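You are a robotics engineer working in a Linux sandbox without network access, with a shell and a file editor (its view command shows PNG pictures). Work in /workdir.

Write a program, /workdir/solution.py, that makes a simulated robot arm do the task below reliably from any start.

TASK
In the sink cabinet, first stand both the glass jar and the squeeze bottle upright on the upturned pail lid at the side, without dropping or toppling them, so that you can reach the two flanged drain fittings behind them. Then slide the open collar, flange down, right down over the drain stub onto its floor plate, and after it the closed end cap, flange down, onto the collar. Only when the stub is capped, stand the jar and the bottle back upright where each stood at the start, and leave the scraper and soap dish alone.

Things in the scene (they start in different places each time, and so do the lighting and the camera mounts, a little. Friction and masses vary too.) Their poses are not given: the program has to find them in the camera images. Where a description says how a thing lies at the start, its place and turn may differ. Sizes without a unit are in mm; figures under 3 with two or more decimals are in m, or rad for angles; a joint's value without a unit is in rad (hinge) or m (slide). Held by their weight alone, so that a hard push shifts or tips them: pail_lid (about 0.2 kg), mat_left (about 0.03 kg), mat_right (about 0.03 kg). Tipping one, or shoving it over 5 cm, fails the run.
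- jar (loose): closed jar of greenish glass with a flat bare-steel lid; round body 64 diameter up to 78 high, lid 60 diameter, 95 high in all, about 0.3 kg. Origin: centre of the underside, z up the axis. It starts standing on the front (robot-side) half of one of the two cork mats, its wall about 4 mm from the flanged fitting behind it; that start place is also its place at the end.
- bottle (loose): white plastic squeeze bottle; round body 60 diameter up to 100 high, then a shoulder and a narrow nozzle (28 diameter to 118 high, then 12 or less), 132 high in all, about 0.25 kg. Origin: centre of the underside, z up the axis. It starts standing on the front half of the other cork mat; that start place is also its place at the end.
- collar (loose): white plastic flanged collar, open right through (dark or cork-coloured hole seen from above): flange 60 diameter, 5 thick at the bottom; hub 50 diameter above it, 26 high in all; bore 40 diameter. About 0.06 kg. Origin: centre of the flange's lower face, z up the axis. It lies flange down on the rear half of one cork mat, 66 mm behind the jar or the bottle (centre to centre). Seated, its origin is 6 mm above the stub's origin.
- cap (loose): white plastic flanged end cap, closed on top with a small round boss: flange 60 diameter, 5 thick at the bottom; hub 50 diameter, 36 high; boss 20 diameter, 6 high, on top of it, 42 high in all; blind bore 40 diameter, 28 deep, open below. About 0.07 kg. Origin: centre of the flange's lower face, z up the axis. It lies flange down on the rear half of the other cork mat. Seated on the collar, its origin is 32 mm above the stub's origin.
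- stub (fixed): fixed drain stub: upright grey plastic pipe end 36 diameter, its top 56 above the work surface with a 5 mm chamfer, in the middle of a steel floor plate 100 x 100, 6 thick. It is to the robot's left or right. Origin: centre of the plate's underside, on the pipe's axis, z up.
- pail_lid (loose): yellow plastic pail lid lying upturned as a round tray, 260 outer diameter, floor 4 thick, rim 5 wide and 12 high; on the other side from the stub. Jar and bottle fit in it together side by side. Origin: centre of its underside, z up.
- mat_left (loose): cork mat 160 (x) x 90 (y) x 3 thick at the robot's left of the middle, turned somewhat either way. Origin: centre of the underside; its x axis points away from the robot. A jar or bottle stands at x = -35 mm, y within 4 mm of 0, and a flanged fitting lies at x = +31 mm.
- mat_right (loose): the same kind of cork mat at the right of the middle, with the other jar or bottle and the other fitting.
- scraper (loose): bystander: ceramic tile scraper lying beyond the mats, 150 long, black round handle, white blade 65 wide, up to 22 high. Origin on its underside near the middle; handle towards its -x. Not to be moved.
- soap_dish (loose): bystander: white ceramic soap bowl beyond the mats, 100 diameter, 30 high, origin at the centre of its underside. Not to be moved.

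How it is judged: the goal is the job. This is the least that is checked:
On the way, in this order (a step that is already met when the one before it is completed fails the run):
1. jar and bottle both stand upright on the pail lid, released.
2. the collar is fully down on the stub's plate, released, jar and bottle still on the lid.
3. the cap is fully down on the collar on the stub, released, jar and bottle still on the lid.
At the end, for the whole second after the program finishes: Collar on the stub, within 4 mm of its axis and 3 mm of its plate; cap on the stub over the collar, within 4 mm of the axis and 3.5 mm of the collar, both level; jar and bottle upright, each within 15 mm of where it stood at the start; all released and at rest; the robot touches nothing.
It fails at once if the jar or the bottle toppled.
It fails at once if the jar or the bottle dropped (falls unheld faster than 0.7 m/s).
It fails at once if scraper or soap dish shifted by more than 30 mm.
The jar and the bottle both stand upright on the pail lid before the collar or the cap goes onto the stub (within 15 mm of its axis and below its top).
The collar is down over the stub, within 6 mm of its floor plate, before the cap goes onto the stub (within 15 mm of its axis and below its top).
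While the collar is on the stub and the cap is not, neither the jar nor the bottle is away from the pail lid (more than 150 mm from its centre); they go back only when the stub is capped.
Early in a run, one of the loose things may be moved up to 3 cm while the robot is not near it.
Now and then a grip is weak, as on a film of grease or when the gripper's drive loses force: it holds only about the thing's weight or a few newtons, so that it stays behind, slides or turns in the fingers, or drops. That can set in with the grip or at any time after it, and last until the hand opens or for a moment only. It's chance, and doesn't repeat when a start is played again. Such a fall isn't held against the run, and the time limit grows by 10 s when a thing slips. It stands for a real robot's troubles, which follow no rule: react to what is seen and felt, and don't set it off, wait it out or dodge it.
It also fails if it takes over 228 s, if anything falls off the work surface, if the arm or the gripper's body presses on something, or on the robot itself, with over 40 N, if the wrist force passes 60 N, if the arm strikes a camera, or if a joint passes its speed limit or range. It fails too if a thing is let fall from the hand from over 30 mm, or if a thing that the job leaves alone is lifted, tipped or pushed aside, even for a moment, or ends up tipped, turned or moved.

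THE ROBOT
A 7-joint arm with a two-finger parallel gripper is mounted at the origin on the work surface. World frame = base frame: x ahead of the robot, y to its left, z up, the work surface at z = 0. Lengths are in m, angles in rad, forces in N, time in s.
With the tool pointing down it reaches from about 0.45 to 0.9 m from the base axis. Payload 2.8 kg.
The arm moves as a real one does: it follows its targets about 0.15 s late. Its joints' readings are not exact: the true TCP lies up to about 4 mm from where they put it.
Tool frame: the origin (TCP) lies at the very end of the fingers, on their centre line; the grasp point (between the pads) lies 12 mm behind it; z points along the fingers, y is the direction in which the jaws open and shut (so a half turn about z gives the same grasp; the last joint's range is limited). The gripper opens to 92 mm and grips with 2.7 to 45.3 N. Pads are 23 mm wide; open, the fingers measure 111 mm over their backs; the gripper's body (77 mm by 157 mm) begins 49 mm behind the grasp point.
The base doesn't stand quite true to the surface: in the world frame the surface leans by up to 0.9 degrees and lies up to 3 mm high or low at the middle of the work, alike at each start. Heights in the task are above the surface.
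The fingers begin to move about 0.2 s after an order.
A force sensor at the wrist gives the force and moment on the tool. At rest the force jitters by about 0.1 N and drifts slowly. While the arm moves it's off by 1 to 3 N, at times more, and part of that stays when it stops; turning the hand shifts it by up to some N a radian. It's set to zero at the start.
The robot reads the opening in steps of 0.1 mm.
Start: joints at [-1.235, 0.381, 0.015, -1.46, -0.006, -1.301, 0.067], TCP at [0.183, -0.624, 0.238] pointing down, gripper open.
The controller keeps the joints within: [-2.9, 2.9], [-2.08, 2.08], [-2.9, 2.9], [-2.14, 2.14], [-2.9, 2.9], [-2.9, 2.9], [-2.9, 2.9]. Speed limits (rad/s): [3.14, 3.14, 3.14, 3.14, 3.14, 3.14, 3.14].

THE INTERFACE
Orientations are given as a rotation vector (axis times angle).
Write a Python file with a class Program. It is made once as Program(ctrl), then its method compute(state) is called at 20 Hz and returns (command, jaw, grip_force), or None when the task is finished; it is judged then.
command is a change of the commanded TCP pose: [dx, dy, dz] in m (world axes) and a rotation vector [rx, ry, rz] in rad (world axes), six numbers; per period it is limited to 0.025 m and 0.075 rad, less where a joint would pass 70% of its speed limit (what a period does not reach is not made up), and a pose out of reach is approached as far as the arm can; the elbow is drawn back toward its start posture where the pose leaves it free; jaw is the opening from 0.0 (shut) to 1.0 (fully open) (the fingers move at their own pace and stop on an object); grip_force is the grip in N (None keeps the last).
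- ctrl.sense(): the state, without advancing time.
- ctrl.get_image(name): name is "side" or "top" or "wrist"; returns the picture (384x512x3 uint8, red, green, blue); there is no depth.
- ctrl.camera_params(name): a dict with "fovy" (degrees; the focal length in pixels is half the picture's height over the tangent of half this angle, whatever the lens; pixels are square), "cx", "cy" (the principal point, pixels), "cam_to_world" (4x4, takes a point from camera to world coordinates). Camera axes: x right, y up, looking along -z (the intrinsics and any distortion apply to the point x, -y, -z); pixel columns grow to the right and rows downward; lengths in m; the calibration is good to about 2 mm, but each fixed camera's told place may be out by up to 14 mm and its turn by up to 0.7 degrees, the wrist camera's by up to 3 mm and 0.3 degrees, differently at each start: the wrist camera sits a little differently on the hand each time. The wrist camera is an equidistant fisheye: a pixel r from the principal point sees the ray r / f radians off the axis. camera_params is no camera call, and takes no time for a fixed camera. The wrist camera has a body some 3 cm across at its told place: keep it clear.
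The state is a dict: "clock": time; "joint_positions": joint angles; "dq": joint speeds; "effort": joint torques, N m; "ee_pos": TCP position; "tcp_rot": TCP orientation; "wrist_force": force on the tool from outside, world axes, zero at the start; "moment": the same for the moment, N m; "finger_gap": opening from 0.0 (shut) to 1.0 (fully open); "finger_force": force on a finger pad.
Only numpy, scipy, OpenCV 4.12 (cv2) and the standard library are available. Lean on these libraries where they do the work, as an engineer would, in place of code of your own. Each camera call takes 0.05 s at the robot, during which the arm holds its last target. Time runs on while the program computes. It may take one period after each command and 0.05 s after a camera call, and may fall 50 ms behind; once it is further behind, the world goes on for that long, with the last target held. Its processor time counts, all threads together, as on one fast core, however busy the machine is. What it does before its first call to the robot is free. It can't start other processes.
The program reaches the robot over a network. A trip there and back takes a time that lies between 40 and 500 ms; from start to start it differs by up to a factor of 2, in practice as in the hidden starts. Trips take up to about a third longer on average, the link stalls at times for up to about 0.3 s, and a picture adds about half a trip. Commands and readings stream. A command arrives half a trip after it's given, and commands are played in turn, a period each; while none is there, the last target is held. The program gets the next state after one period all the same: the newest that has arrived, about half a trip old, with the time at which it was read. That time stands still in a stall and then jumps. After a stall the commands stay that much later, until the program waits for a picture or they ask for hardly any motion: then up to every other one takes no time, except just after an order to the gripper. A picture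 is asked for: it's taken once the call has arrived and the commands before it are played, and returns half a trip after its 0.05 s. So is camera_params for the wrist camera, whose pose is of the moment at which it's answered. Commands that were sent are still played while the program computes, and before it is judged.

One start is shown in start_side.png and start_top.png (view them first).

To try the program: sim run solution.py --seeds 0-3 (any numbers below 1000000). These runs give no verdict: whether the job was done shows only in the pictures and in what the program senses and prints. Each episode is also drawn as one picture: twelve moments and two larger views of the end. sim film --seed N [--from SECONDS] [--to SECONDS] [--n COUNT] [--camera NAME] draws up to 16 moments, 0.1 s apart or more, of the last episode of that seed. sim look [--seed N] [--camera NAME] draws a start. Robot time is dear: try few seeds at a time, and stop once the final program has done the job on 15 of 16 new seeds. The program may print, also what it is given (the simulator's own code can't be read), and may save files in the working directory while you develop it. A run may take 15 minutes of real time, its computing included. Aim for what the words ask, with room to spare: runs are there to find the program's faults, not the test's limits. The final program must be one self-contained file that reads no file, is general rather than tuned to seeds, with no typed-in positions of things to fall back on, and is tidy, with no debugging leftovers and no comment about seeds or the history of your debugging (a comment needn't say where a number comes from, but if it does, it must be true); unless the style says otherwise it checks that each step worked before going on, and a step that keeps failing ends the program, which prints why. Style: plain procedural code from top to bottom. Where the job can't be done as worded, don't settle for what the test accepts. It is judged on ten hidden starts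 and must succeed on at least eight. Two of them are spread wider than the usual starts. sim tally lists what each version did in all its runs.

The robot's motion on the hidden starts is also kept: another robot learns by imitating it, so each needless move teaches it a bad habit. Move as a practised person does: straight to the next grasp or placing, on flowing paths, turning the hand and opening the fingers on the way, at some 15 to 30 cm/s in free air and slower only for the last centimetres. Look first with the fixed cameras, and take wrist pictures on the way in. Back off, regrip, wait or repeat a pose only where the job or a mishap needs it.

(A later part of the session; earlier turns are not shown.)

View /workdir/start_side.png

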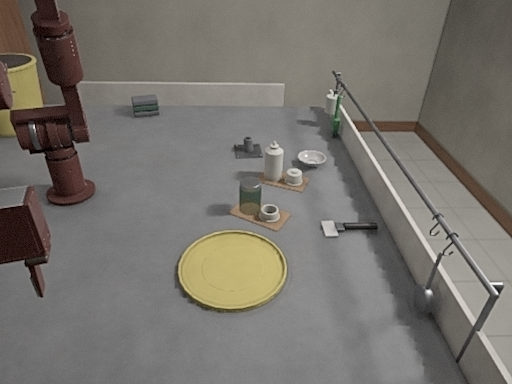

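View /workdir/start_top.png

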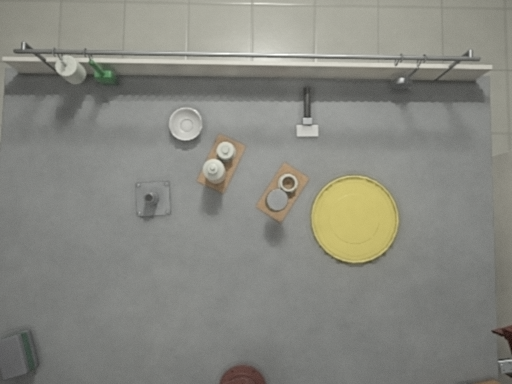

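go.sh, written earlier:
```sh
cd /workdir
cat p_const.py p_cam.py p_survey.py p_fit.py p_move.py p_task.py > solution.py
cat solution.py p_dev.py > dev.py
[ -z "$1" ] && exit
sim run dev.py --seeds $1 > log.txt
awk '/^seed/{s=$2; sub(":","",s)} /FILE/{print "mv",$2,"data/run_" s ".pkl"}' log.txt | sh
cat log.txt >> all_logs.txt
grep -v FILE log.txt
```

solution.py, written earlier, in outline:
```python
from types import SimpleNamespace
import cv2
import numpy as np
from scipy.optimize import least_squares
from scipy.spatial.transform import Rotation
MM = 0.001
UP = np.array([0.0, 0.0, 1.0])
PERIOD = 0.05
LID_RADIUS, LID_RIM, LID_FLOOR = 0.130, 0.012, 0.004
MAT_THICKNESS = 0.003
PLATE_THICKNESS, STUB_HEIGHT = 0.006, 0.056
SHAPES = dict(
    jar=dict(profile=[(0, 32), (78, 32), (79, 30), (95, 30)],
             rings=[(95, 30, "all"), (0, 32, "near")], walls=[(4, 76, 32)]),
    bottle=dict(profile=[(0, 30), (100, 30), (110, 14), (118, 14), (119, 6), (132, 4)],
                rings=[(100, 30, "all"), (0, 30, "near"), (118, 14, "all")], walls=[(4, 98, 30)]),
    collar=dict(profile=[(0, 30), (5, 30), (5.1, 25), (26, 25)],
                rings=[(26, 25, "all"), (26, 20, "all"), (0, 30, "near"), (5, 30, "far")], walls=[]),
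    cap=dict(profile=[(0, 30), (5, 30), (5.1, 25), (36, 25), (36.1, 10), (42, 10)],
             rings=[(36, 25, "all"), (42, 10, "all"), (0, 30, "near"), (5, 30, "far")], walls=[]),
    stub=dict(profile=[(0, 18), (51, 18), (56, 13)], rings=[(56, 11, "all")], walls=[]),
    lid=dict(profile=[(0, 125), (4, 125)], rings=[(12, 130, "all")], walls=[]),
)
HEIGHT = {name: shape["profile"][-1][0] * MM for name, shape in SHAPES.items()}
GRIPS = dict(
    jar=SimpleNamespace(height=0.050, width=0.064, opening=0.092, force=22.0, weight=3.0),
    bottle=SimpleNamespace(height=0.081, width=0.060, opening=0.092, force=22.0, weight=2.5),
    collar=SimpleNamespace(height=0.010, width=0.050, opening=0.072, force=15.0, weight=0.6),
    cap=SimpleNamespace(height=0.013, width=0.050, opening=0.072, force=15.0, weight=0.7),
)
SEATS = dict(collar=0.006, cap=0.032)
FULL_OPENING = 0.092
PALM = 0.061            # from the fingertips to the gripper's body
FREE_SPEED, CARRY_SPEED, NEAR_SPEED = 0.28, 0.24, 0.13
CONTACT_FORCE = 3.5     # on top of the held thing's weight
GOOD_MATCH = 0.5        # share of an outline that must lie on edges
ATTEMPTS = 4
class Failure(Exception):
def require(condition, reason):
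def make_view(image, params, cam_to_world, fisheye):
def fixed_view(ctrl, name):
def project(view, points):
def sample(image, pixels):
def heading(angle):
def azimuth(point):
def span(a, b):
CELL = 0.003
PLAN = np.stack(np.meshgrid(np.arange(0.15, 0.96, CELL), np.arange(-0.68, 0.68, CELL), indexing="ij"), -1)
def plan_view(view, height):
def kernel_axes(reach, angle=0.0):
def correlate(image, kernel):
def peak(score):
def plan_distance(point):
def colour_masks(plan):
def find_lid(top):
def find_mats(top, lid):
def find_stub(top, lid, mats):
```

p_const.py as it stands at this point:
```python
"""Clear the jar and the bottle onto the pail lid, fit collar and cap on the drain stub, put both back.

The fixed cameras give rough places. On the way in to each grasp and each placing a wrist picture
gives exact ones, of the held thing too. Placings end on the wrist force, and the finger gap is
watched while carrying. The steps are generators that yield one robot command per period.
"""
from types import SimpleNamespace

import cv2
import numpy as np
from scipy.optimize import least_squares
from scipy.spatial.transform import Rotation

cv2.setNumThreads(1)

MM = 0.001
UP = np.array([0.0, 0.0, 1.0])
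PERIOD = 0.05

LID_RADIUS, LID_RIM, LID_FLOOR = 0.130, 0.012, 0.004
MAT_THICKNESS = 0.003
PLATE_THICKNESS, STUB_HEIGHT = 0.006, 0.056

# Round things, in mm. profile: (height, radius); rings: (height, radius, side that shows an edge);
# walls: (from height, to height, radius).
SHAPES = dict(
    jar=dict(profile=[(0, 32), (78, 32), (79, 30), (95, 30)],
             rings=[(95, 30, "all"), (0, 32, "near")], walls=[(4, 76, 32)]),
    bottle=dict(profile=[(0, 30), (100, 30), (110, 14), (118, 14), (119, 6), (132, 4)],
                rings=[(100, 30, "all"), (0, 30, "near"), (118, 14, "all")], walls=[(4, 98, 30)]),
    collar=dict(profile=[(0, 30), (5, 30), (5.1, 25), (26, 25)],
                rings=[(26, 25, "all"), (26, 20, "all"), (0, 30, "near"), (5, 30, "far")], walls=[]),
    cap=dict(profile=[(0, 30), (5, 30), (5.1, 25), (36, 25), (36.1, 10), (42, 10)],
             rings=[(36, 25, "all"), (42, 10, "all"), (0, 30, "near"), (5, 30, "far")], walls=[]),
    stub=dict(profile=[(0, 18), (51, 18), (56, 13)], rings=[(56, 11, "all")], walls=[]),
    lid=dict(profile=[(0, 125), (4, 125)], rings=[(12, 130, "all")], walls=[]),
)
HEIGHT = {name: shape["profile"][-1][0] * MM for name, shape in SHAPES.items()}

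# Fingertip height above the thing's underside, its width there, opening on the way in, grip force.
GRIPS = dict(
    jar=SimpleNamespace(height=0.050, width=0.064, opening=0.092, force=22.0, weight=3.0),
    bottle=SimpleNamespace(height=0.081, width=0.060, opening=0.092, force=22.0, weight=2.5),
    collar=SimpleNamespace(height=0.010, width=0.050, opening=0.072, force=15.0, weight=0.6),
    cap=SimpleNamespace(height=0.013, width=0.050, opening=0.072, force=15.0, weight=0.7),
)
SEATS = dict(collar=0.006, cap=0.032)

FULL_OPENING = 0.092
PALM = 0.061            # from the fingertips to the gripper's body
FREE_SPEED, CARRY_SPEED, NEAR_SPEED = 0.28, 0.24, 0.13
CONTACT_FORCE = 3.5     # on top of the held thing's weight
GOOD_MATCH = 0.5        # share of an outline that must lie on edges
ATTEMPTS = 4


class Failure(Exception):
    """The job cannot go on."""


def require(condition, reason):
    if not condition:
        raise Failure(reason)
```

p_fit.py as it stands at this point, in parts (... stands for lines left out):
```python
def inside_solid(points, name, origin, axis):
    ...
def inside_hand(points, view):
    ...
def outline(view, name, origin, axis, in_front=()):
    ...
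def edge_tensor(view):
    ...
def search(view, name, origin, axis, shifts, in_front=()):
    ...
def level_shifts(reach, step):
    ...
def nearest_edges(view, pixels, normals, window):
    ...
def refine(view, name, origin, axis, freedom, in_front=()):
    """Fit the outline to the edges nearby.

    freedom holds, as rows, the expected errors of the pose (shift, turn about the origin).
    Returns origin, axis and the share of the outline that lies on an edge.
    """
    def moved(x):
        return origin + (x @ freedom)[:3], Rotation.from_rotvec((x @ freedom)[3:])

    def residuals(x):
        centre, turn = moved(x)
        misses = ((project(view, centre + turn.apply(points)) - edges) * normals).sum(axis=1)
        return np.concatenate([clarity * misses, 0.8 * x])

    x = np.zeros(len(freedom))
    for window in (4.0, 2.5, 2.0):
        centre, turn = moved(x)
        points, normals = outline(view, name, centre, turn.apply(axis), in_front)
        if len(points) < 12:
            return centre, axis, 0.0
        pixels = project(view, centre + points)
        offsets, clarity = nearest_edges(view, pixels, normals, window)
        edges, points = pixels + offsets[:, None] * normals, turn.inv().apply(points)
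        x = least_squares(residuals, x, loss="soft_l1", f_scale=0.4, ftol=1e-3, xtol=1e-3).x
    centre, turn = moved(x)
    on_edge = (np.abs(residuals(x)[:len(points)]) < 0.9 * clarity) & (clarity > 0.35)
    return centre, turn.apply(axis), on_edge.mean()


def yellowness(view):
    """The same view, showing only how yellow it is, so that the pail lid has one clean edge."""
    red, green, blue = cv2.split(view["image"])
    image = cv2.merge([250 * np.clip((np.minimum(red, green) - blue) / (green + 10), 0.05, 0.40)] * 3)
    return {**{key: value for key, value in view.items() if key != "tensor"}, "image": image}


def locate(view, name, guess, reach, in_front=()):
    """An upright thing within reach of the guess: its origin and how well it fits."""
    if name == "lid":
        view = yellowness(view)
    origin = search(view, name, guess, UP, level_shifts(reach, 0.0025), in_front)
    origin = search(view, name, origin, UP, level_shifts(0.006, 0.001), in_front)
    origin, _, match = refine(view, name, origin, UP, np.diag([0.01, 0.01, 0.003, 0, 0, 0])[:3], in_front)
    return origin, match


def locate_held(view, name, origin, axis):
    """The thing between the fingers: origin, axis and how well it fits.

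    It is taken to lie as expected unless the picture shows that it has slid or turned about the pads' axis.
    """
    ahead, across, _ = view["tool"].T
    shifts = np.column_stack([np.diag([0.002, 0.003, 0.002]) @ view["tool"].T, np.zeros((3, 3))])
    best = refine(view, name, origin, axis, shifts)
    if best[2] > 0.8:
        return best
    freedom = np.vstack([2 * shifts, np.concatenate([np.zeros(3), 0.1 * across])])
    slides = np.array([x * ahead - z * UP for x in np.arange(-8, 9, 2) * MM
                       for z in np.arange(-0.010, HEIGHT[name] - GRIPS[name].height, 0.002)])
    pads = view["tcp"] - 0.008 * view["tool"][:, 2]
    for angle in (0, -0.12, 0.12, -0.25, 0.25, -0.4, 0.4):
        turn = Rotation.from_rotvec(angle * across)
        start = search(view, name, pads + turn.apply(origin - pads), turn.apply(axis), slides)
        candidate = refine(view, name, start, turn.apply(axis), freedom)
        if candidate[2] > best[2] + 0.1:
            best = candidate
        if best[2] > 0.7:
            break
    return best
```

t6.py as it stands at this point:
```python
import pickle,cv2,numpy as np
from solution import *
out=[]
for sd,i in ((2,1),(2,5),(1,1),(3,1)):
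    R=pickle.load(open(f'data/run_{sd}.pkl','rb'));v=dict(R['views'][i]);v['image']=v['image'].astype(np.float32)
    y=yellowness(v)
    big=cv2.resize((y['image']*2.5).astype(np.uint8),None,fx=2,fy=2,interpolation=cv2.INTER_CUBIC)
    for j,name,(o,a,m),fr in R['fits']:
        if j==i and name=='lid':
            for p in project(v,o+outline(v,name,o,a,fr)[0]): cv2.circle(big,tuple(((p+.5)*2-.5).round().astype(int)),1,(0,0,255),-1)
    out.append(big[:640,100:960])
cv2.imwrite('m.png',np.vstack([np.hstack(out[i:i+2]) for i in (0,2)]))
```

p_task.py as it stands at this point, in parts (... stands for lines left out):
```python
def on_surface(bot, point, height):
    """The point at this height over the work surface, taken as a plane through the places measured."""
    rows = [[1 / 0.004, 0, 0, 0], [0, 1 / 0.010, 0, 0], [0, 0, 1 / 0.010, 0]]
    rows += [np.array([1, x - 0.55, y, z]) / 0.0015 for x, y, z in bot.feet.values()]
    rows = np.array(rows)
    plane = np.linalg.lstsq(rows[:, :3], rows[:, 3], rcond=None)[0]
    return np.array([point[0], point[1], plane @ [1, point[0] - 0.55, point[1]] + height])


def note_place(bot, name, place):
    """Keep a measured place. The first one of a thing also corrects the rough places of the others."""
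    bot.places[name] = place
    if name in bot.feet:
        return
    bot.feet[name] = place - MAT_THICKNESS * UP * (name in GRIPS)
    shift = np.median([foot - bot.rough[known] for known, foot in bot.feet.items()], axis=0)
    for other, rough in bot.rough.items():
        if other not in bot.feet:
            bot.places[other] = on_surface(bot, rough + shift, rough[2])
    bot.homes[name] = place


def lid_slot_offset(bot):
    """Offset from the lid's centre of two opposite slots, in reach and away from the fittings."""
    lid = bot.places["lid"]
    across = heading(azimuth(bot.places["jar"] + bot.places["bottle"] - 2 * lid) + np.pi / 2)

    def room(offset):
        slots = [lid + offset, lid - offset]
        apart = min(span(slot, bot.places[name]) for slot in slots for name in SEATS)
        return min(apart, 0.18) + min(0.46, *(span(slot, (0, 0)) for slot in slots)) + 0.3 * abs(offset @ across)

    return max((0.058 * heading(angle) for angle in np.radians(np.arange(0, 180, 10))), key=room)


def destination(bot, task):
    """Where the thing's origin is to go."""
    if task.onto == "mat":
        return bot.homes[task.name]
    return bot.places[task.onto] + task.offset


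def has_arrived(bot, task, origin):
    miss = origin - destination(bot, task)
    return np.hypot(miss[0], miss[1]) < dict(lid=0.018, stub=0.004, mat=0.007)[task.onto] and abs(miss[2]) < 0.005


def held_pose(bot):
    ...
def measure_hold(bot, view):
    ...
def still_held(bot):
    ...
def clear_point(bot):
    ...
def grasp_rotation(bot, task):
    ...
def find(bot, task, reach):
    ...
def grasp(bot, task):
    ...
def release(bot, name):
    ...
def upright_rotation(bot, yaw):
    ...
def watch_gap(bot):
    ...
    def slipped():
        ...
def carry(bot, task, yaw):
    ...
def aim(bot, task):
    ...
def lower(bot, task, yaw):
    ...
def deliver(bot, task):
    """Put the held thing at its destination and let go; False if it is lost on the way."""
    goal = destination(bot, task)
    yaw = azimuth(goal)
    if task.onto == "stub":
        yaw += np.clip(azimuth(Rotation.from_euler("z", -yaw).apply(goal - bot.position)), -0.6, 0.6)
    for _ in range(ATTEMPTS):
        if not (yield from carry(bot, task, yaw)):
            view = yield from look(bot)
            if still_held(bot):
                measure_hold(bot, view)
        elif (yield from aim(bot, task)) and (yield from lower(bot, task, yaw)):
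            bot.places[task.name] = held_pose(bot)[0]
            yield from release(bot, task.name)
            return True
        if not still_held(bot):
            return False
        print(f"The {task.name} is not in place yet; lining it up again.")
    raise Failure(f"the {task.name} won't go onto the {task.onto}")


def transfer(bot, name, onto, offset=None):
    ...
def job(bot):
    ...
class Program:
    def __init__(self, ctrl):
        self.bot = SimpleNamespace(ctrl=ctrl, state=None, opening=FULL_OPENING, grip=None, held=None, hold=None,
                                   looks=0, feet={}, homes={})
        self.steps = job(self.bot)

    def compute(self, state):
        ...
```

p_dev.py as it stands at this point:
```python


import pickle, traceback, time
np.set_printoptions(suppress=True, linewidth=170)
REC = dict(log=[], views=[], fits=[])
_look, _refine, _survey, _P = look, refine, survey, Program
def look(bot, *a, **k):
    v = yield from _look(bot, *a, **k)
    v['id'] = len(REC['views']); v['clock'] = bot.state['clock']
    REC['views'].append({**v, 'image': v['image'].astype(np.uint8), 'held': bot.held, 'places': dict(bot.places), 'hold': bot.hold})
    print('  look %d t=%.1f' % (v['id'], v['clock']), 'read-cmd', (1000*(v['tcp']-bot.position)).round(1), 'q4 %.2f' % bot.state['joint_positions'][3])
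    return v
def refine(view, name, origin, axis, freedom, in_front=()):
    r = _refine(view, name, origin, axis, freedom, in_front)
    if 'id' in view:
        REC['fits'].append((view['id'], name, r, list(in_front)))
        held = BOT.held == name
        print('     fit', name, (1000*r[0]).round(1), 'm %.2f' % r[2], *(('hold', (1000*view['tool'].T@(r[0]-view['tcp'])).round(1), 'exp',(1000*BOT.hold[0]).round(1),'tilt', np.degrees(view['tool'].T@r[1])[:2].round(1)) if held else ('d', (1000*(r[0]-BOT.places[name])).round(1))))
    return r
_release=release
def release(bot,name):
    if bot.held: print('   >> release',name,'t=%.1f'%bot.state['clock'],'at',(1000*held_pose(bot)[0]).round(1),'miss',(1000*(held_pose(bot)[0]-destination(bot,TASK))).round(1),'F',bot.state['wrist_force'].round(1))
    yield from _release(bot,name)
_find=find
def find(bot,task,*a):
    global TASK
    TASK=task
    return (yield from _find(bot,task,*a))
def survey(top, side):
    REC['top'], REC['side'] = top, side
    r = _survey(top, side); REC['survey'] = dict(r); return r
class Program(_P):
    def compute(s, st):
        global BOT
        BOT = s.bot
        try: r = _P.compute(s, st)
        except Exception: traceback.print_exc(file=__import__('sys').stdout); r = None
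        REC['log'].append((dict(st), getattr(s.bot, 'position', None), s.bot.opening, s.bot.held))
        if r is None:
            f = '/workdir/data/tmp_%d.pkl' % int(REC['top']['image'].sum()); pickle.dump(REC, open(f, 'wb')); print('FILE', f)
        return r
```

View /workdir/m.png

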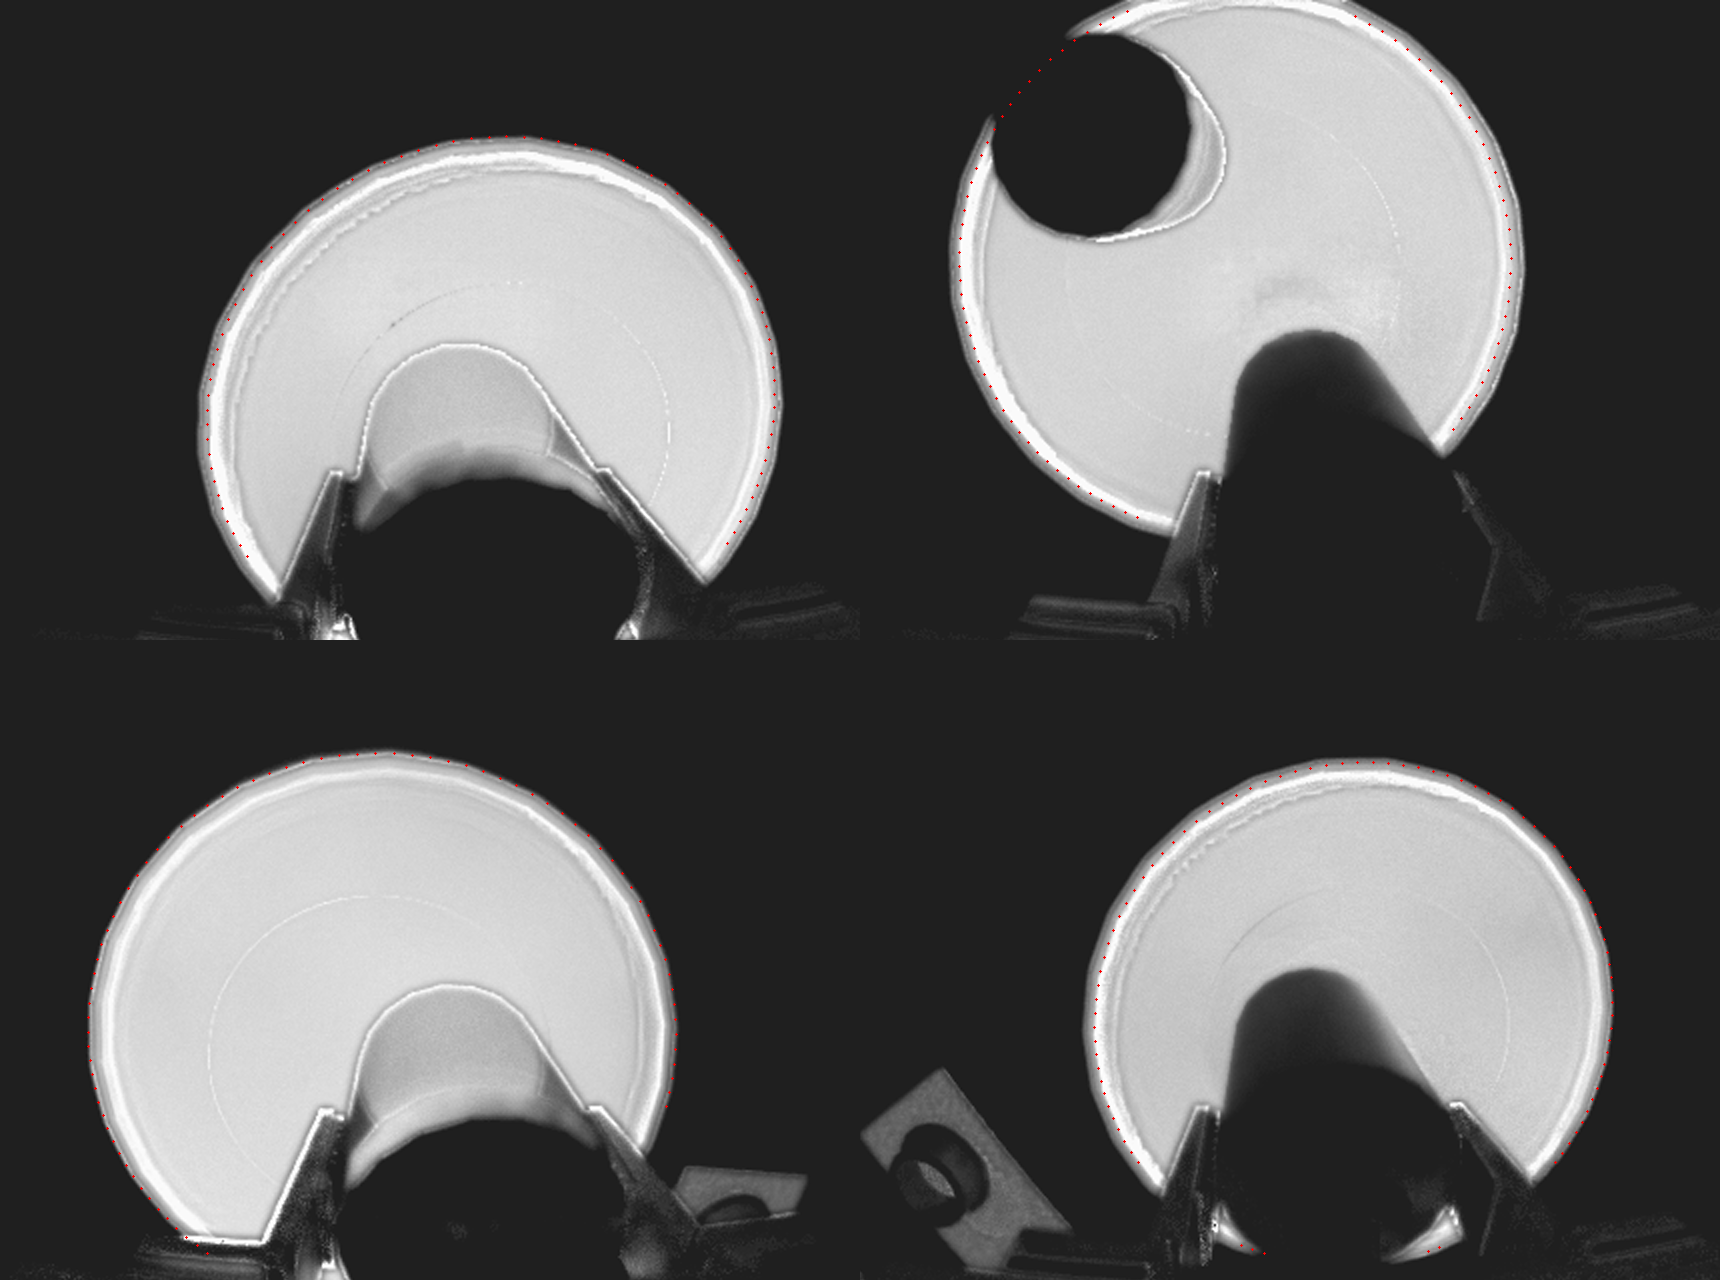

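```bash
cd /workdir; python3 - <<'E'
s=open('p_const.py').read()
a=s.index("# Round things"); b=s.index("HEIGHT = {")
s=s[:a]+'''# Round things, in mm. profile: (height, radius) of the solid. rings: (height, radius, side that shows an
# edge) and walls: (from height, to height, radius) as they appear in pictures, with facets and bevels.
SHAPES = dict(
    jar=dict(profile=[(0, 31.6), (78, 31.6), (79, 29.5), (94.5, 29.5), (95, 29)],
             rings=[(94.5, 29.55, "all"), (0.6, 31.65, "near")], walls=[(4, 76, 31.8)]),
    bottle=dict(profile=[(0, 29.5), (100, 29.5), (110, 13.7), (117.4, 13.7), (119, 6), (132, 4)],
                rings=[(100, 29.7, "all"), (0.7, 29.5, "near"), (117.4, 13.75, "all")], walls=[(4, 98, 29.9)]),
    collar=dict(profile=[(0, 29.3), (4.5, 29.3), (4.6, 24.5), (25.5, 24.5), (26, 20)],
                rings=[(25.5, 24.55, "all"), (25.5, 20, "all"), (1.5, 29.3, "near"), (4.5, 29.55, "far")], walls=[]),
    cap=dict(profile=[(0, 29.3), (4.8, 29.3), (4.9, 24.7), (35.7, 24.7), (35.8, 9.6), (42, 9.6)],
             rings=[(35.7, 24.7, "all"), (41.9, 9.65, "all"), (1, 29.3, "near"), (4.8, 29.5, "far")], walls=[]),
    stub=dict(profile=[(0, 18), (51, 18), (56, 13)], rings=[(56, 10.95, "all")], walls=[]),
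    lid=dict(profile=[(0, 125), (4, 125)], rings=[(12, 131, "all")], walls=[]),
)
'''+s[b:]
s=s.replace("collar=SimpleNamespace(height=0.010","collar=SimpleNamespace(height=0.012").replace("cap=SimpleNamespace(height=0.013","cap=SimpleNamespace(height=0.015")
open('p_const.py','w').write(s)
s=open('p_fit.py').read()
s=s.replace("cv2.merge([250 * np.clip((np.minimum(red, green) - blue) / (green + 10), 0.05, 0.40)] * 3)","cv2.merge([400 * np.clip((np.minimum(red, green) - blue) / (green + 10), 0.10, 0.27)] * 3)")
s=s.replace('''    origin = search(view, name, origin, UP, level_shifts(0.006, 0.001), in_front)
''','''    sight = view["pose"][:3, 3] - origin - HEIGHT[name] * UP
    depths = np.outer(np.arange(-6, 7, 3) * MM, sight / sight[2])
    origin = search(view, name, origin, UP, (depths[:, None] + level_shifts(0.0065, 0.0013)).reshape(-1, 3), in_front)
''')
open('p_fit.py','w').write(s)
E
sh go.sh; cat > ev.py <<'E'
import sys,pickle,time
from solution import *
np.set_printoptions(suppress=True,precision=1,linewidth=170,floatmode='fixed')
rows={}
for sd in sys.argv[1:]:
    R=pickle.load(open(f'data/run_{sd}.pkl','rb'));L=R['log']
    V=[{**v,'image':v['image'].astype(np.float32)} for v in R['views']]
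    ev=[(i,L[i-1][3],L[i][3]) for i in range(1,len(L)) if L[i][3]!=L[i-1][3]]
    for n,((i,_,k),(j,_,_)) in enumerate(zip(ev[::2],ev[1::2])):
        while L[j-1][2]>0: j-=1
        t0,t1=L[i][0]['clock'],L[j][0]['clock']
        pv=[v for v in V if v['clock']<t0][-1];hv=[v for v in V if t0<v['clock']<t1]
        if len(hv)!=1 or hv[0]['gap']<.04: continue
        hv=hv[0]
        g=[f[2][0] for f in R['fits'] if f[0]==pv['id'] and f[1]==k][-1]
        p,m=locate(pv,k,g+[.01,-.01,.002],.05)
        T=tool_pose(L[i][0]);h0=T[:3,:3].T@(p-T[:3,3]);a0=T[:3,:3].T@UP
        t=time.process_time();o,a,m2=locate_held(hv,k,hv['tcp']+hv['tool']@h0,hv['tool']@a0);t=time.process_time()-t
        h=hv['tool'].T@(o-hv['tcp'])
        T=tool_pose(L[j][0]);c=T[:3,3]+T[:3,:3]@h
        s='%3s %-6s pick %s m %.2f | hold-pred %s tilt %.1f m %.2f t %.2f| contact %s'%(sd,k,p*1e3,m,(h-h0)*1e3,np.degrees((hv['tool'].T@a-a0)[0]),m2,t,c*1e3)
        tg=[f for f in R['fits'] if f[0]==hv['id'] and f[1] in('lid','stub')]
        if tg:
            q,m3=locate(hv,tg[0][1],tg[0][2][0]+[.01,.01,0],.045,[(k,o,a)]); dz=(c[2]-q[2]-SEATS.get(k,.004))*1e3
            s+=' %s %s m %.2f dz %.1f'%(tg[0][1],q*1e3,m3,dz); rows.setdefault(k+' dz',[]).append(dz)
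        rows.setdefault(k,[]).append((h-h0)*1e3)
        print(s)
for k,r in rows.items(): print(k,np.mean(r,0).round(1),np.std(r,0).round(1))
E
python3 ev.py 0 11 1 2 3 4
```

```text
  0 jar    pick [485.9 -10.0   2.2] m 0.79 | hold-pred [-0.2 -0.7 -1.9] tilt 0.0 m 0.89 t 0.03| contact [ 487.9 -340.6    7.1] lid [ 429.3 -338.5    4.2] m 0.99 dz -1.0
  0 bottle pick [398.1 154.9   3.2] m 0.96 | hold-pred [-0.2 -0.4 -0.6] tilt 0.0 m 0.78 t 0.07| contact [ 377.3 -335.1    8.2] lid [ 430.3 -339.2    5.3] m 0.96 dz -1.0
  0 collar pick [463.0 170.7   4.3] m 0.92 | hold-pred [ 0.2  0.3 -0.4] tilt 0.0 m 0.81 t 0.02| contact [389.3 411.5   6.5] stub [388.8 408.5  -1.2] m 1.00 dz 1.7
  0 cap    pick [544.3  25.9   3.9] m 0.90 | hold-pred [-1.0 -0.2 -0.4] tilt 0.0 m 0.74 t 0.07| contact [389.6 411.1  31.9] stub [388.8 408.6  -1.4] m 1.00 dz 1.3
  0 bottle pick [ 379.4 -334.9    8.3] m 0.90 | hold-pred [-0.6 -0.5 -0.7] tilt -0.0 m 0.88 t 0.03| contact [399.4 157.4   4.6]
  0 jar    pick [ 490.6 -341.5    8.2] m 0.93 | hold-pred [-1.5 -0.3  0.7] tilt 0.0 m 0.89 t 0.03| contact [487.0  -9.1   4.3]
 11 jar    pick [396.3 218.4   2.3] m 0.85 | hold-pred [-0.8  1.0  1.0] tilt -0.0 m 0.92 t 0.02| contact [400.0 457.3   0.4] lid [455.5 446.1  -3.4] m 1.00 dz -0.2
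 11 bottle pick [ 389.3 -177.5    4.2] m 0.73 | hold-pred [-0.5  0.9 -0.9] tilt -0.0 m 0.83 t 0.03| contact [513.0 438.6   0.2] lid [455.5 446.1  -3.5] m 0.84 dz -0.3
 11 collar pick [462.2 214.3   1.2] m 0.92 | hold-pred [ 0.7  1.3 -0.9] tilt -0.0 m 0.73 t 0.07| contact [ 540.5 -426.4    9.4] stub [ 539.6 -424.6    2.7] m 1.00 dz 0.7
 11 cap    pick [ 441.8 -218.1    5.6] m 0.88 | hold-pred [-0.5  0.3  0.9] tilt -0.0 m 0.87 t 0.02| contact [ 539.7 -426.0   34.2] stub [ 538.4 -424.6    0.7] m 1.00 dz 1.5
 11 bottle pick [512.8 438.8  -1.9] m 0.86 | hold-pred [-0.3 -1.3 -1.8] tilt -0.0 m 0.79 t 0.08| contact [ 389.4 -177.7    4.4]
 11 jar    pick [401.2 456.7   0.0] m 0.92 | hold-pred [-0.4  0.9  0.3] tilt 0.0 m 0.87 t 0.02| contact [396.7 218.1   0.6]
  1 jar    pick [438.1 170.5   3.5] m 0.91 | hold-pred [-0.7 -1.5  0.8] tilt -0.0 m 0.97 t 0.02| contact [505.8 422.6   1.1] lid [446.6 420.7  -1.7] m 0.95 dz -1.2
  1 bottle pick [ 425.4 -196.4    5.5] m 0.89 | hold-pred [-1.2 -1.7  0.3] tilt 0.0 m 0.60 t 0.26| contact [389.0 423.1   2.0] lid [446.6 421.4  -1.6] m 0.84 dz -0.3
  1 collar pick [496.8 214.6   2.2] m 0.94 | hold-pred [ 0.5 -2.1 -0.7] tilt -0.0 m 0.92 t 0.03| contact [ 436.1 -437.4   11.0] stub [ 435.4 -435.3    5.2] m 1.00 dz -0.2
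  1 cap    pick [ 490.2 -196.2    5.3] m 0.94 | hold-pred [ 0.9 -2.2 -0.5] tilt -0.0 m 0.79 t 0.07| contact [ 435.3 -436.2   36.6] stub [ 435.0 -435.2    3.7] m 1.00 dz 1.0
  1 bottle pick [391.2 421.0   1.2] m 0.76 | hold-pred [ 0.4 -2.6 -1.4] tilt -0.0 m 0.90 t 0.03| contact [ 425.1 -195.7    5.9]
  1 jar    pick [506.0 423.0   1.1] m 0.92 | hold-pred [-0.4 -1.9 -1.4] tilt 0.0 m 0.90 t 0.03| contact [438.7 170.1   4.1]
  2 jar    pick [551.9  20.8   1.8] m 0.91 | hold-pred [-0.9 -2.0 -0.2] tilt 0.0 m 0.87 t 0.03| contact [ 486.1 -403.1    6.0] lid [ 426.4 -390.3    2.9] m 0.95 dz -0.8
  3 bottle pick [ 472.1 -179.2    5.9] m 0.96 | hold-pred [-0.9 -1.5 -0.0] tilt -0.0 m 0.79 t 0.07| contact [ 496.9 -425.9    8.1] lid [ 440.6 -413.3    4.0] m 0.93 dz 0.1
  3 jar    pick [470.5   6.4   4.1] m 0.81 | hold-pred [ 0.9 -0.6 -2.3] tilt -0.0 m 0.89 t 0.02| contact [ 384.6 -407.1   10.7] lid [ 440.2 -414.1    3.2] m 0.84 dz 3.5
  3 collar pick [ 537.9 -190.3    6.7] m 0.98 | hold-pred [-0.3 -0.5 -0.2] tilt 0.0 m 0.76 t 0.06| contact [572.9 337.5   6.3] stub [572.0 335.2  -1.2] m 1.00 dz 1.5
  3 cap    pick [538.2   7.7   4.9] m 0.87 | hold-pred [-0.0 -0.3  0.1] tilt 0.0 m 0.84 t 0.02| contact [573.8 335.5  31.4] stub [573.5 333.0  -2.0] m 1.00 dz 1.4
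  3 jar    pick [ 386.9 -408.6    9.9] m 0.82 | hold-pred [-1.2  0.2  0.2] tilt -0.0 m 0.90 t 0.03| contact [471.2   5.8   5.4]
  3 bottle pick [ 497.6 -425.9    5.8] m 0.96 | hold-pred [-0.1  0.0 -2.7] tilt -0.0 m 0.81 t 0.03| contact [ 472.8 -179.1    6.1]
  4 jar    pick [451.8 195.2  -3.3] m 0.77 | hold-pred [-0.7  0.2 -3.2] tilt -0.0 m 0.84 t 0.03| contact [504.6 424.8  -1.4] lid [445.7 423.2  -5.0] m 0.95 dz -0.3
  4 bottle pick [ 433.8 -128.1    1.7] m 0.91 | hold-pred [-0.2 -0.3 -0.8] tilt -0.0 m 0.83 t 0.02| contact [388.5 425.7  -0.4] lid [444.7 425.0  -9.0] m 0.84 dz 4.5
  4 collar pick [517.4 202.0   0.1] m 0.94 | hold-pred [-0.1 -0.1  0.9] tilt -0.0 m 0.78 t 0.06| contact [ 392.6 -349.9    7.5] stub [ 391.3 -346.7    0.4] m 1.00 dz 1.2
  4 cap    pick [ 500.4 -123.7    2.7] m 0.82 | hold-pred [-0.1 -0.1  0.0] tilt -0.0 m 0.73 t 0.06| contact [ 391.7 -348.3   33.9] stub [ 390.9 -347.1    0.7] m 1.00 dz 1.2
  4 bottle pick [389.6 424.8  -1.8] m 0.85 | hold-pred [-0.0 -0.2 -1.0] tilt 0.0 m 0.82 t 0.02| contact [ 433.5 -128.1    2.0]
  4 jar    pick [505.0 425.3  -1.5] m 0.91 | hold-pred [-0.7 -0.1  1.1] tilt -0.0 m 0.85 t 0.02| contact [453.0 194.5  -1.5]
jar dz -0.0 1.6
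jar [-0.6 -0.5 -0.5] [0.6 1.0 1.4]
bottle dz 0.6 2.0
bottle [-0.4 -0.7 -1.0] [0.4 0.9 0.8]
collar dz 1.0 0.7
collar [ 0.2 -0.2 -0.3] [0.4 1.1 0.6]
cap dz 1.3 0.2
cap [-0.2 -0.5  0.0] [0.6 0.9 0.5]
```

```bash
cd /workdir; python3 - <<'E'
s=open('p_const.py').read()
s=s.replace("(56, 10.95,","(56, 10.88,")
open('p_const.py','w').write(s)
s=open('p_fit.py').read()
s=s.replace("(clarity > 0.35)","(clarity > 0.25)")
s=s.replace("if best[2] > 0.8:","if best[2] > 0.85:").replace("best[2] + 0.1:","best[2] + 0.15:").replace("if best[2] > 0.7:","if best[2] > 0.62:")
open('p_fit.py','w').write(s)
s=open('p_task.py').read()
s=s.replace("for x, y, z in bot.feet.values()]","for x, y, z in bot.feet]")
a=s.index("def note_place"); b=s.index("def lid_slot_offset")
s=s[:a]+'''def note_place(bot, name, place):
    """Keep a measured place. The first one of each thing also corrects the rough places of those not yet seen."""
    if name in GRIPS and name in bot.first_seen:
        bot.places[name] = place
        return
    support = bot.rough[name][2]
    bot.feet.append(place - support * UP)
    bot.places[name] = (place + on_surface(bot, place, support)) / 2
    bot.first_seen.setdefault(name, bot.places[name])
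    shift = np.median([seen - bot.rough[known] for known, seen in bot.first_seen.items()], axis=0)
    for other, rough in bot.rough.items():
        if other not in bot.first_seen:
            bot.places[other] = on_surface(bot, rough + shift, rough[2])


'''+s[b:]
s=s.replace("bot.homes[task.name]","bot.first_seen[task.name]").replace("feet={}, homes={}","feet=[], first_seen={}")
s=s.replace('''    return np.hypot(miss[0], miss[1]) < dict(lid=0.018, stub=0.004, mat=0.007)[task.onto] and abs(miss[2]) < 0.005
''','''    sideways, upward = TOLERANCES[task.onto]
    return np.hypot(miss[0], miss[1]) < sideways and abs(miss[2]) < upward
''')
s=s.replace('''            bot.places[task.name] = held_pose(bot)[0]
''','''            bot.places[task.name] = held_pose(bot)[0]
            bot.feet.append(bot.places[task.name] - dict(lid=LID_FLOOR, mat=MAT_THICKNESS, stub=SEATS.get(task.name))[task.onto] * UP)
''')
open('p_task.py','w').write(s)
s=open('p_const.py').read()
s=s.replace("SEATS = dict(collar=0.006, cap=0.032)\n","SEATS = dict(collar=0.006, cap=0.032)\nTOLERANCES = dict(lid=(0.018, 0.008), stub=(0.004, 0.004), mat=(0.007, 0.008))   # sideways, in height\n")
open('p_const.py','w').write(s)
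s=open('p_dev.py').read()
s=s.replace("if bot.held: print","if bot.held and still_held(bot): print")
open('p_dev.py','w').write(s)
E
cat > brief.sh <<'E'
grep -v FILE /workdir/log.txt | awk '/^seed/||/peaks/||/The /||/Stopped/||/rror/||/release/||/Trace/||/File/{print; next} /fit/{for(i=1;i<=NF;i++) if($i=="m" && $(i+1)<0.7) print}'
E
sh go.sh 5-10 >/dev/null; sh brief.sh
```

```text
seed 5: ran (85.78 s, 0.51 s of it while the program computed)
  peaks (forces smoothed over 0.04 s; joint_speed as a share of its limit): {'wrist_N': 19.59, 'joint_speed': 0.2}
         fit jar [ 581.  -391.9   51.2] m 0.30 hold [ 1.7  3.6 46.9] exp [ 0.7  5.1 49.3] tilt [-0.1 -0.1]
         fit jar [ 574.6 -388.6   23.9] m 0.53 hold [-5.4  4.5 74.2] exp [ 0.7  5.1 49.3] tilt [ 0.2 -0.1]
         fit jar [ 570.3 -386.1    4.2] m 0.33 hold [-10.4   5.   93.9] exp [ 0.7  5.1 49.3] tilt [ 6.9 -0.1]
         fit jar [ 576.  -389.    27.3] m 0.49 hold [-4.   4.1 70.8] exp [ 0.7  5.1 49.3] tilt [-3.2 -0.1]
         fit jar [ 570.1 -384.5    4.9] m 0.35 hold [-11.4   3.9  93.1] exp [ 0.7  5.1 49.3] tilt [14.1 -0.1]
         fit jar [ 593.  -400.2   11.6] m 0.38 hold [16.3  3.5 86.5] exp [ 0.7  5.1 49.3] tilt [-14.2  -0.1]
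         fit jar [ 555.9 -376.4   63.7] m 0.35 hold [-27.7   5.3  34.4] exp [ 0.7  5.1 49.3] tilt [22.3 -0.1]
         fit jar [ 604.9 -409.3   11.5] m 0.48 hold [31.3  4.1 86.6] exp [ 0.7  5.1 49.3] tilt [-22.7  -0.1]
         fit jar [ 560.3 -403.1   -3. ] m 0.56 hold [-5.1  4.2 73.4] exp [-5.4  4.5 74.2] tilt [ 0.2 -0.1]
         fit jar [ 560.5 -403.    -2.3] m 0.50 hold [-5.   4.1 72.7] exp [-5.4  4.5 74.2] tilt [ 0.4 -0.1]
         fit jar [ 558.  -399.6  -17.1] m 0.37 hold [-9.   2.7 87.5] exp [-5.4  4.5 74.2] tilt [ 7.6 -0.1]
    The jar is not in place yet; lining it up again.
       >> release jar t=17.5 at [ 559.4 -404.3    1.6] miss [ 0.2  0.9 -3. ] F [-1.6 -0.   5.2]
       >> release bottle t=28.6 at [ 445.4 -384.9    5.9] miss [0.3 1.1 1.2] F [-1.6  1.1  8.2]
    The collar is not in the hand; looking for it.
       >> release collar t=46.4 at [440.6 465.5   3.9] miss [-0.   0.6  0.5] F [ 0.4 -2.2  8.1]
       >> release cap t=59.4 at [440.6 465.2  28.8] miss [-0.   0.5 -0.5] F [ 0.3 -2.4  6.9]
       >> release bottle t=71.7 at [599.6  75.4   1. ] miss [ 1.2 -0.9  1.2] F [-0.2 -2.6  6.7]
       >> release jar t=82.0 at [ 589.4 -140.5    2.6] miss [ 0.3 -0.  -0.3] F [-1.2 -1.7  5.4]
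seed 6: ran (64.7 s, 0.23 s of it while the program computed)
  peaks (forces smoothed over 0.04 s; joint_speed as a share of its limit): {'wrist_N': 23.04, 'joint_speed': 0.24}
         fit jar [ 324.  -290.2   39.5] m 0.56 hold [ 1.5  2.8 57.4] exp [ 3.7  4.3 49. ] tilt [-2.3 -0.1]
       >> release jar t=10.5 at [ 342.8 -305.1    9. ] miss [1.1 0.5 3.7] F [-1.3  1.1 10.1]
       >> release bottle t=20.9 at [ 418.2 -214.9    8.7] miss [ 0.1  0.7 -0.4] F [-1.9  0.4  5.8]
       >> release collar t=31.1 at [389.9 364.    7.8] miss [0.2 0.4 0.8] F [-2.4 -2.1  7.6]
       >> release cap t=41.7 at [390.5 364.8  33. ] miss [ 0.1  0.3 -0.8] F [-2.5 -2.4  6.6]
       >> release bottle t=51.9 at [451.7 161.2   4.6] miss [0.7 1.  1. ] F [-4.9 -0.9  7.5]
       >> release jar t=61.4 at [510.  -27.1   5.1] miss [0.7 0.3 3.3] F [-5.1  0.2 10. ]
seed 7: ran (17.09 s, 0.54 s of it while the program computed)
  peaks (forces smoothed over 0.04 s; joint_speed as a share of its limit): {'wrist_N': 3.52, 'joint_speed': 0.16}
         fit bottle [480.3 340.4  46.4] m 0.14 hold [ 0.5  4.4 82. ] exp [ 1.1  4.6 80.3] tilt [-0.1  0.1]
         fit bottle [475.9 336.9  24.3] m 0.38 hold [ -5.2   4.5 104.1] exp [ 1.1  4.6 80.3] tilt [-0.9  0.1]
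         fit bottle [471.5 333.5  -2.1] m 0.28 hold [-10.7   4.6 130.5] exp [ 1.1  4.6 80.3] tilt [6.7 0.1]
         fit bottle [479.7 340.   20.2] m 0.31 hold [ -0.3   4.4 108.2] exp [ 1.1  4.6 80.3] tilt [-5.1  0.1]
         fit bottle [457.4 322.7  43.6] m 0.22 hold [-28.5   4.5  84.8] exp [ 1.1  4.6 80.3] tilt [13.8  0.1]
         fit bottle [490.7 349.6  12.4] m 0.33 hold [ 14.4   3.4 116. ] exp [ 1.1  4.6 80.3] tilt [-14.6   0.1]
         fit bottle [447.4 315.4  51.1] m 0.30 hold [-40.9   4.2  77.3] exp [ 1.1  4.6 80.3] tilt [22.1  0.1]
         fit bottle [502.1 358.5  13.3] m 0.29 hold [ 28.8   3.3 115.1] exp [ 1.1  4.6 80.3] tilt [-22.1   0.1]
    The bottle is not in place yet; lining it up again.
         fit bottle [480.  340.8  46.9] m 0.19 hold [ 0.6  4.1 81.5] exp [ 1.1  4.6 80.3] tilt [-0.1  0.1]
         fit bottle [475.6 337.5  24.5] m 0.33 hold [ -4.8   4.1 103.9] exp [ 1.1  4.6 80.3] tilt [-0.8  0.1]
         fit bottle [471.2 332.6  -5.2] m 0.30 hold [-11.2   5.4 133.6] exp [ 1.1  4.6 80.3] tilt [6.4 0.1]
         fit bottle [479.  340.   20.3] m 0.31 hold [ -0.6   4.2 108. ] exp [ 1.1  4.6 80.3] tilt [-4.8  0.1]
         fit bottle [456.9 322.2  43.2] m 0.19 hold [-29.1   4.9  85.2] exp [ 1.1  4.6 80.3] tilt [13.8  0.1]
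         fit bottle [490.8 350.2  13.8] m 0.34 hold [ 15.    3.3 114.6] exp [ 1.1  4.6 80.3] tilt [-14.5   0.1]
         fit bottle [447.3 315.4  50.5] m 0.32 hold [-40.7   4.5  77.9] exp [ 1.1  4.6 80.3] tilt [21.9  0.1]
         fit bottle [502.2 358.8  13.2] m 0.30 hold [ 29.3   3.3 115.1] exp [ 1.1  4.6 80.3] tilt [-22.3   0.1]
    The bottle is not in place yet; lining it up again.
         fit bottle [479.7 340.   45.7] m 0.25 hold [ 0.4  4.6 82.5] exp [ 1.1  4.6 80.3] tilt [-0.1  0.1]
         fit bottle [475.5 337.8  27.9] m 0.40 hold [ -4.3   3.8 100.4] exp [ 1.1  4.6 80.3] tilt [-0.9  0.1]
         fit bottle [470.9 332.7  -3.8] m 0.31 hold [-10.9   5.  132. ] exp [ 1.1  4.6 80.3] tilt [6.5 0.1]
         fit bottle [478.  339.2  20. ] m 0.31 hold [ -1.4   4.2 108.2] exp [ 1.1  4.6 80.3] tilt [-4.4  0.1]
         fit bottle [456.5 321.8  44.1] m 0.25 hold [-29.1   5.   84.2] exp [ 1.1  4.6 80.3] tilt [14.3  0.1]
         fit bottle [490.3 349.2  11.7] m 0.34 hold [ 14.5   3.6 116.5] exp [ 1.1  4.6 80.3] tilt [-14.7   0.1]
         fit bottle [446.7 315.2  50.6] m 0.34 hold [-41.    4.3  77.8] exp [ 1.1  4.6 80.3] tilt [22.   0.1]
         fit bottle [501.7 357.9  12. ] m 0.28 hold [ 28.8   3.6 116.1] exp [ 1.1  4.6 80.3] tilt [-22.4   0.1]
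    The bottle is not in place yet; lining it up again.
         fit bottle [480.  340.6  46.5] m 0.23 hold [ 0.4  4.3 82. ] exp [ 1.1  4.6 80.3] tilt [-0.1  0.1]
         fit bottle [475.6 337.1  23.9] m 0.35 hold [ -5.2   4.5 104.7] exp [ 1.1  4.6 80.3] tilt [-0.8  0.1]
         fit bottle [471.4 333.1  -4. ] m 0.33 hold [-10.9   5.  132.6] exp [ 1.1  4.6 80.3] tilt [6.5 0.1]
         fit bottle [479.6 340.5  21.1] m 0.30 hold [  0.1   4.1 107.4] exp [ 1.1  4.6 80.3] tilt [-5.1  0.1]
         fit bottle [457.5 323.   43. ] m 0.22 hold [-28.2   4.6  85.6] exp [ 1.1  4.6 80.3] tilt [13.4  0.1]
         fit bottle [491.3 350.1  12.2] m 0.33 hold [ 15.2   3.6 116.3] exp [ 1.1  4.6 80.3] tilt [-15.1   0.1]
         fit bottle [446.7 315.1  50.3] m 0.29 hold [-41.5   4.4  78.3] exp [ 1.1  4.6 80.3] tilt [22.2  0.1]
         fit bottle [501.7 358.   12.1] m 0.29 hold [ 28.3   3.6 116.4] exp [ 1.1  4.6 80.3] tilt [-22.2   0.1]
    The bottle is not in place yet; lining it up again.
    Stopped: the bottle won't go onto the lid.
seed 8: ran (75.79 s, 0.35 s of it while the program computed)
  peaks (forces smoothed over 0.04 s; joint_speed as a share of its limit): {'wrist_N': 20.04, 'joint_speed': 0.18}
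         fit jar [ 359.7 -426.3   33.3] m 0.53 hold [-2.   1.3 62.2] exp [ 1.2  2.4 49.2] tilt [ 0.5 -0. ]
       >> release jar t=12.0 at [ 375.5 -437.2    8. ] miss [1.3 0.8 3.1] F [0.2 1.5 7.8]
         fit bottle [ 488.7 -435.6   37.9] m 0.54 hold [-1.9  0.2 92.1] exp [ 1.1  1.  80.4] tilt [-1. -0.]
       >> release bottle t=24.4 at [ 489.8 -455.9    7.3] miss [-0.   1.3 -1.2] F [-0.6  1.6  8.9]
       >> release collar t=35.9 at [443.5 331.3   6.1] miss [0.2 1.1 1.1] F [4.  3.5 7.7]
       >> release cap t=48.2 at [444.3 332.1  31.6] miss [ 0.2  0.8 -0.6] F [3.6 3.1 5.5]
         fit bottle [500.5  43.   47.8] m 0.66 hold [-0.2 -0.7 79.4] exp [ 1.   0.5 79.8] tilt [-0.1  0. ]
         fit bottle [500.4  42.4  44.6] m 0.62 hold [-0.4 -0.1 82.5] exp [ 1.   0.5 79.8] tilt [-0.6  0. ]
       >> release bottle t=61.2 at [502.5  62.9   3.4] miss [ 1.2 -1.   1.3] F [ 3.6 -0.2  9.3]
       >> release jar t=72.0 at [ 526.  -151.5    4.4] miss [-0.  -1.3  3. ] F [ 2.  -0.6  9.1]
seed 9: ran (69.32 s, 0.26 s of it while the program computed)
  peaks (forces smoothed over 0.04 s; joint_speed as a share of its limit): {'wrist_N': 14.26, 'joint_speed': 0.21}
       >> release bottle t=10.8 at [ 313.5 -359.     9.6] miss [1.  1.3 0.5] F [-0.4  1.4  8.1]
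       >> release jar t=21.5 at [ 413.3 -416.4    8.4] miss [0.3 1.3 0. ] F [-2.   3.   7.8]
       >> release collar t=32.9 at [396.5 386.9   6.8] miss [-0.1  0.9 -0.3] F [-2.3  1.3  6.1]
       >> release cap t=44.3 at [396.1 386.8  31. ] miss [ 0.   0.7 -2. ] F [-2.2  1.2  5.1]
       >> release jar t=55.9 at [610.   30.5   4.6] miss [ 1.4 -1.1  3. ] F [-0.4  0.7  7.4]
       >> release bottle t=65.9 at [ 534.3 -124.1    5. ] miss [1.5 1.4 1.3] F [-0.5  1.2  6.5]
seed 10: ran (78.58 s, 0.93 s of it while the program computed)
  peaks (forces smoothed over 0.04 s; joint_speed as a share of its limit): {'wrist_N': 21.85, 'joint_speed': 0.21}
         fit bottle [447.  435.4  45. ] m 0.26 hold [ 0.9  2.6 80.4] exp [ 1.   3.2 80.1] tilt [-0.1 -0.1]
         fit bottle [443.5 434.   33.5] m 0.47 hold [-2.5  1.  91.8] exp [ 1.   3.2 80.1] tilt [-0.8 -0.1]
         fit bottle [439.4 426.8  -6.9] m 0.31 hold [-10.6   3.1 132.2] exp [ 1.   3.2 80.1] tilt [ 6.6 -0.1]
         fit bottle [445.1 434.5  18.9] m 0.36 hold [ -1.1   1.9 106.4] exp [ 1.   3.2 80.1] tilt [-4.2 -0.1]
         fit bottle [424.  412.1  42.5] m 0.36 hold [-31.8   2.1  82.8] exp [ 1.   3.2 80.1] tilt [15.3 -0.1]
         fit bottle [456.8 446.2  11.3] m 0.38 hold [ 15.5   2.2 114. ] exp [ 1.   3.2 80.1] tilt [-14.5  -0.1]
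         fit bottle [418.5 406.6  50.3] m 0.37 hold [-39.6   1.9  75. ] exp [ 1.   3.2 80.1] tilt [21.6 -0.1]
         fit bottle [477.1 467.4  41.4] m 0.39 hold [44.9  2.2 84. ] exp [ 1.   3.2 80.1] tilt [-23.6  -0.1]
    The bottle is not in place yet; lining it up again.
         fit bottle [446.7 434.4  43.7] m 0.23 hold [ 0.2  3.4 81.7] exp [ 1.   3.2 80.1] tilt [-0.1 -0.1]
         fit bottle [443.1 434.   33.1] m 0.47 hold [-2.5  1.  92.3] exp [ 1.   3.2 80.1] tilt [-0.8 -0.1]
         fit bottle [435.9 423.9  35.5] m 0.29 hold [-14.8   2.9  89.8] exp [ 1.   3.2 80.1] tilt [ 5.9 -0.1]
         fit bottle [445.3 434.8  17. ] m 0.34 hold [ -0.4   2.1 108.3] exp [ 1.   3.2 80.1] tilt [-5.  -0.1]
         fit bottle [424.  413.   52.6] m 0.31 hold [-30.9   1.8  72.8] exp [ 1.   3.2 80.1] tilt [16.2 -0.1]
         fit bottle [455.9 445.6  11.1] m 0.38 hold [ 14.7   2.3 114.3] exp [ 1.   3.2 80.1] tilt [-14.1  -0.1]
         fit bottle [418.1 406.4  50.6] m 0.41 hold [-39.8   2.1  74.8] exp [ 1.   3.2 80.1] tilt [21.6 -0.1]
         fit bottle [477.  467.9  41. ] m 0.41 hold [45.4  2.  84.4] exp [ 1.   3.2 80.1] tilt [-24.   -0.1]
    The bottle is not in place yet; lining it up again.
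         fit bottle [446.5 434.7  44.2] m 0.23 hold [ 0.5  3.  81. ] exp [ 1.   3.2 80.1] tilt [-0.1 -0.1]
         fit bottle [443.  433.7  32.9] m 0.51 hold [-2.6  1.1 92.4] exp [ 1.   3.2 80.1] tilt [-0.8 -0.1]
         fit bottle [435.5 423.4  35.4] m 0.35 hold [-15.2   2.9  89.9] exp [ 1.   3.2 80.1] tilt [ 6.1 -0.1]
         fit bottle [444.5 434.   18. ] m 0.35 hold [ -1.3   2.  107.3] exp [ 1.   3.2 80.1] tilt [-4.3 -0.1]
         fit bottle [423.9 412.3  54. ] m 0.28 hold [-31.3   2.2  71.3] exp [ 1.   3.2 80.1] tilt [16.6 -0.1]
         fit bottle [456.  446.   11.5] m 0.38 hold [ 15.3   2.1 113.8] exp [ 1.   3.2 80.1] tilt [-14.3  -0.1]
         fit bottle [417.9 406.3  49.8] m 0.43 hold [-39.8   2.1  75.5] exp [ 1.   3.2 80.1] tilt [21.4 -0.1]
         fit bottle [477.1 467.8  41.8] m 0.37 hold [45.6  2.  83.4] exp [ 1.   3.2 80.1] tilt [-23.9  -0.1]
         fit bottle [444.5 434.5  -5.5] m 0.55 hold [-1.4 -0.2 89.3] exp [-2.6  1.1 92.4] tilt [-0.8 -0.1]
         fit bottle [444.4 434.6  -4.7] m 0.56 hold [-1.3 -0.3 88.4] exp [-2.6  1.1 92.4] tilt [-0.5 -0.1]
         fit bottle [440.2 432.1 -45. ] m 0.39 hold [ -5.5  -1.5 128.9] exp [-2.6  1.1 92.4] tilt [ 4.6 -0.1]
         fit bottle [447.2 436.9 -25.2] m 0.45 hold [  2.5   0.1 108.9] exp [-2.6  1.1 92.4] tilt [-6.7 -0.1]
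         fit bottle [427.7 417.8   0.5] m 0.44 hold [-25.1  -0.7  83.6] exp [-2.6  1.1 92.4] tilt [12.4 -0.1]
         fit bottle [457.7 445.9 -30.8] m 0.38 hold [ 16.4   1.5 114.3] exp [-2.6  1.1 92.4] tilt [-15.1  -0.1]
         fit bottle [418.4 405.9   9.5] m 0.44 hold [-40.2   0.8  74.8] exp [-2.6  1.1 92.4] tilt [21.8 -0.1]
         fit bottle [473.5 463.5  -7.4] m 0.41 hold [39.7  0.6 90.6] exp [-2.6  1.1 92.4] tilt [-23.1  -0.1]
       >> release bottle t=18.5 at [444.5 434.5  -5.5] miss [-0.3  2.2 -6.2] F [ 1.  -1.5 -1.5]
       >> release jar t=29.8 at [334.7 392.5   1.5] miss [0.3 1.1 1.8] F [-0.3 -2.2  6.5]
         fit collar [ 412.5 -202.3   80. ] m 0.40 hold [-1.1 -0.2 11.5] exp [-0.3  0.2 11.5] tilt [-0.  0.]
       >> release collar t=41.7 at [ 441.2 -253.4    7.4] miss [ 0.6 -0.3 -0.5] F [-1.2  0.1  7.1]
       >> release cap t=52.0 at [ 440.3 -252.9   33.2] miss [-0.1  0.3 -0.5] F [-1.7  0.9  8.6]
       >> release jar t=64.1 at [463.8 -61.2   2.8] miss [0.1 0.1 0.4] F [-0.4 -0.8  8.1]
       >> release bottle t=74.8 at [555.  130.   -0.2] miss [0.4 0.4 0.1] F [-2.7 -1.7  8.7]
seed 5 drawn, picture: /workdir/pics/film_40_5.png
seed 6 drawn, picture: /workdir/pics/film_40_6.png
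seed 7 drawn, picture: /workdir/pics/film_40_7.png
seed 8 drawn, picture: /workdir/pics/film_40_8.png
seed 9 drawn, picture: /workdir/pics/film_40_9.png
seed 10 drawn, picture: /workdir/pics/film_40_10.png
```

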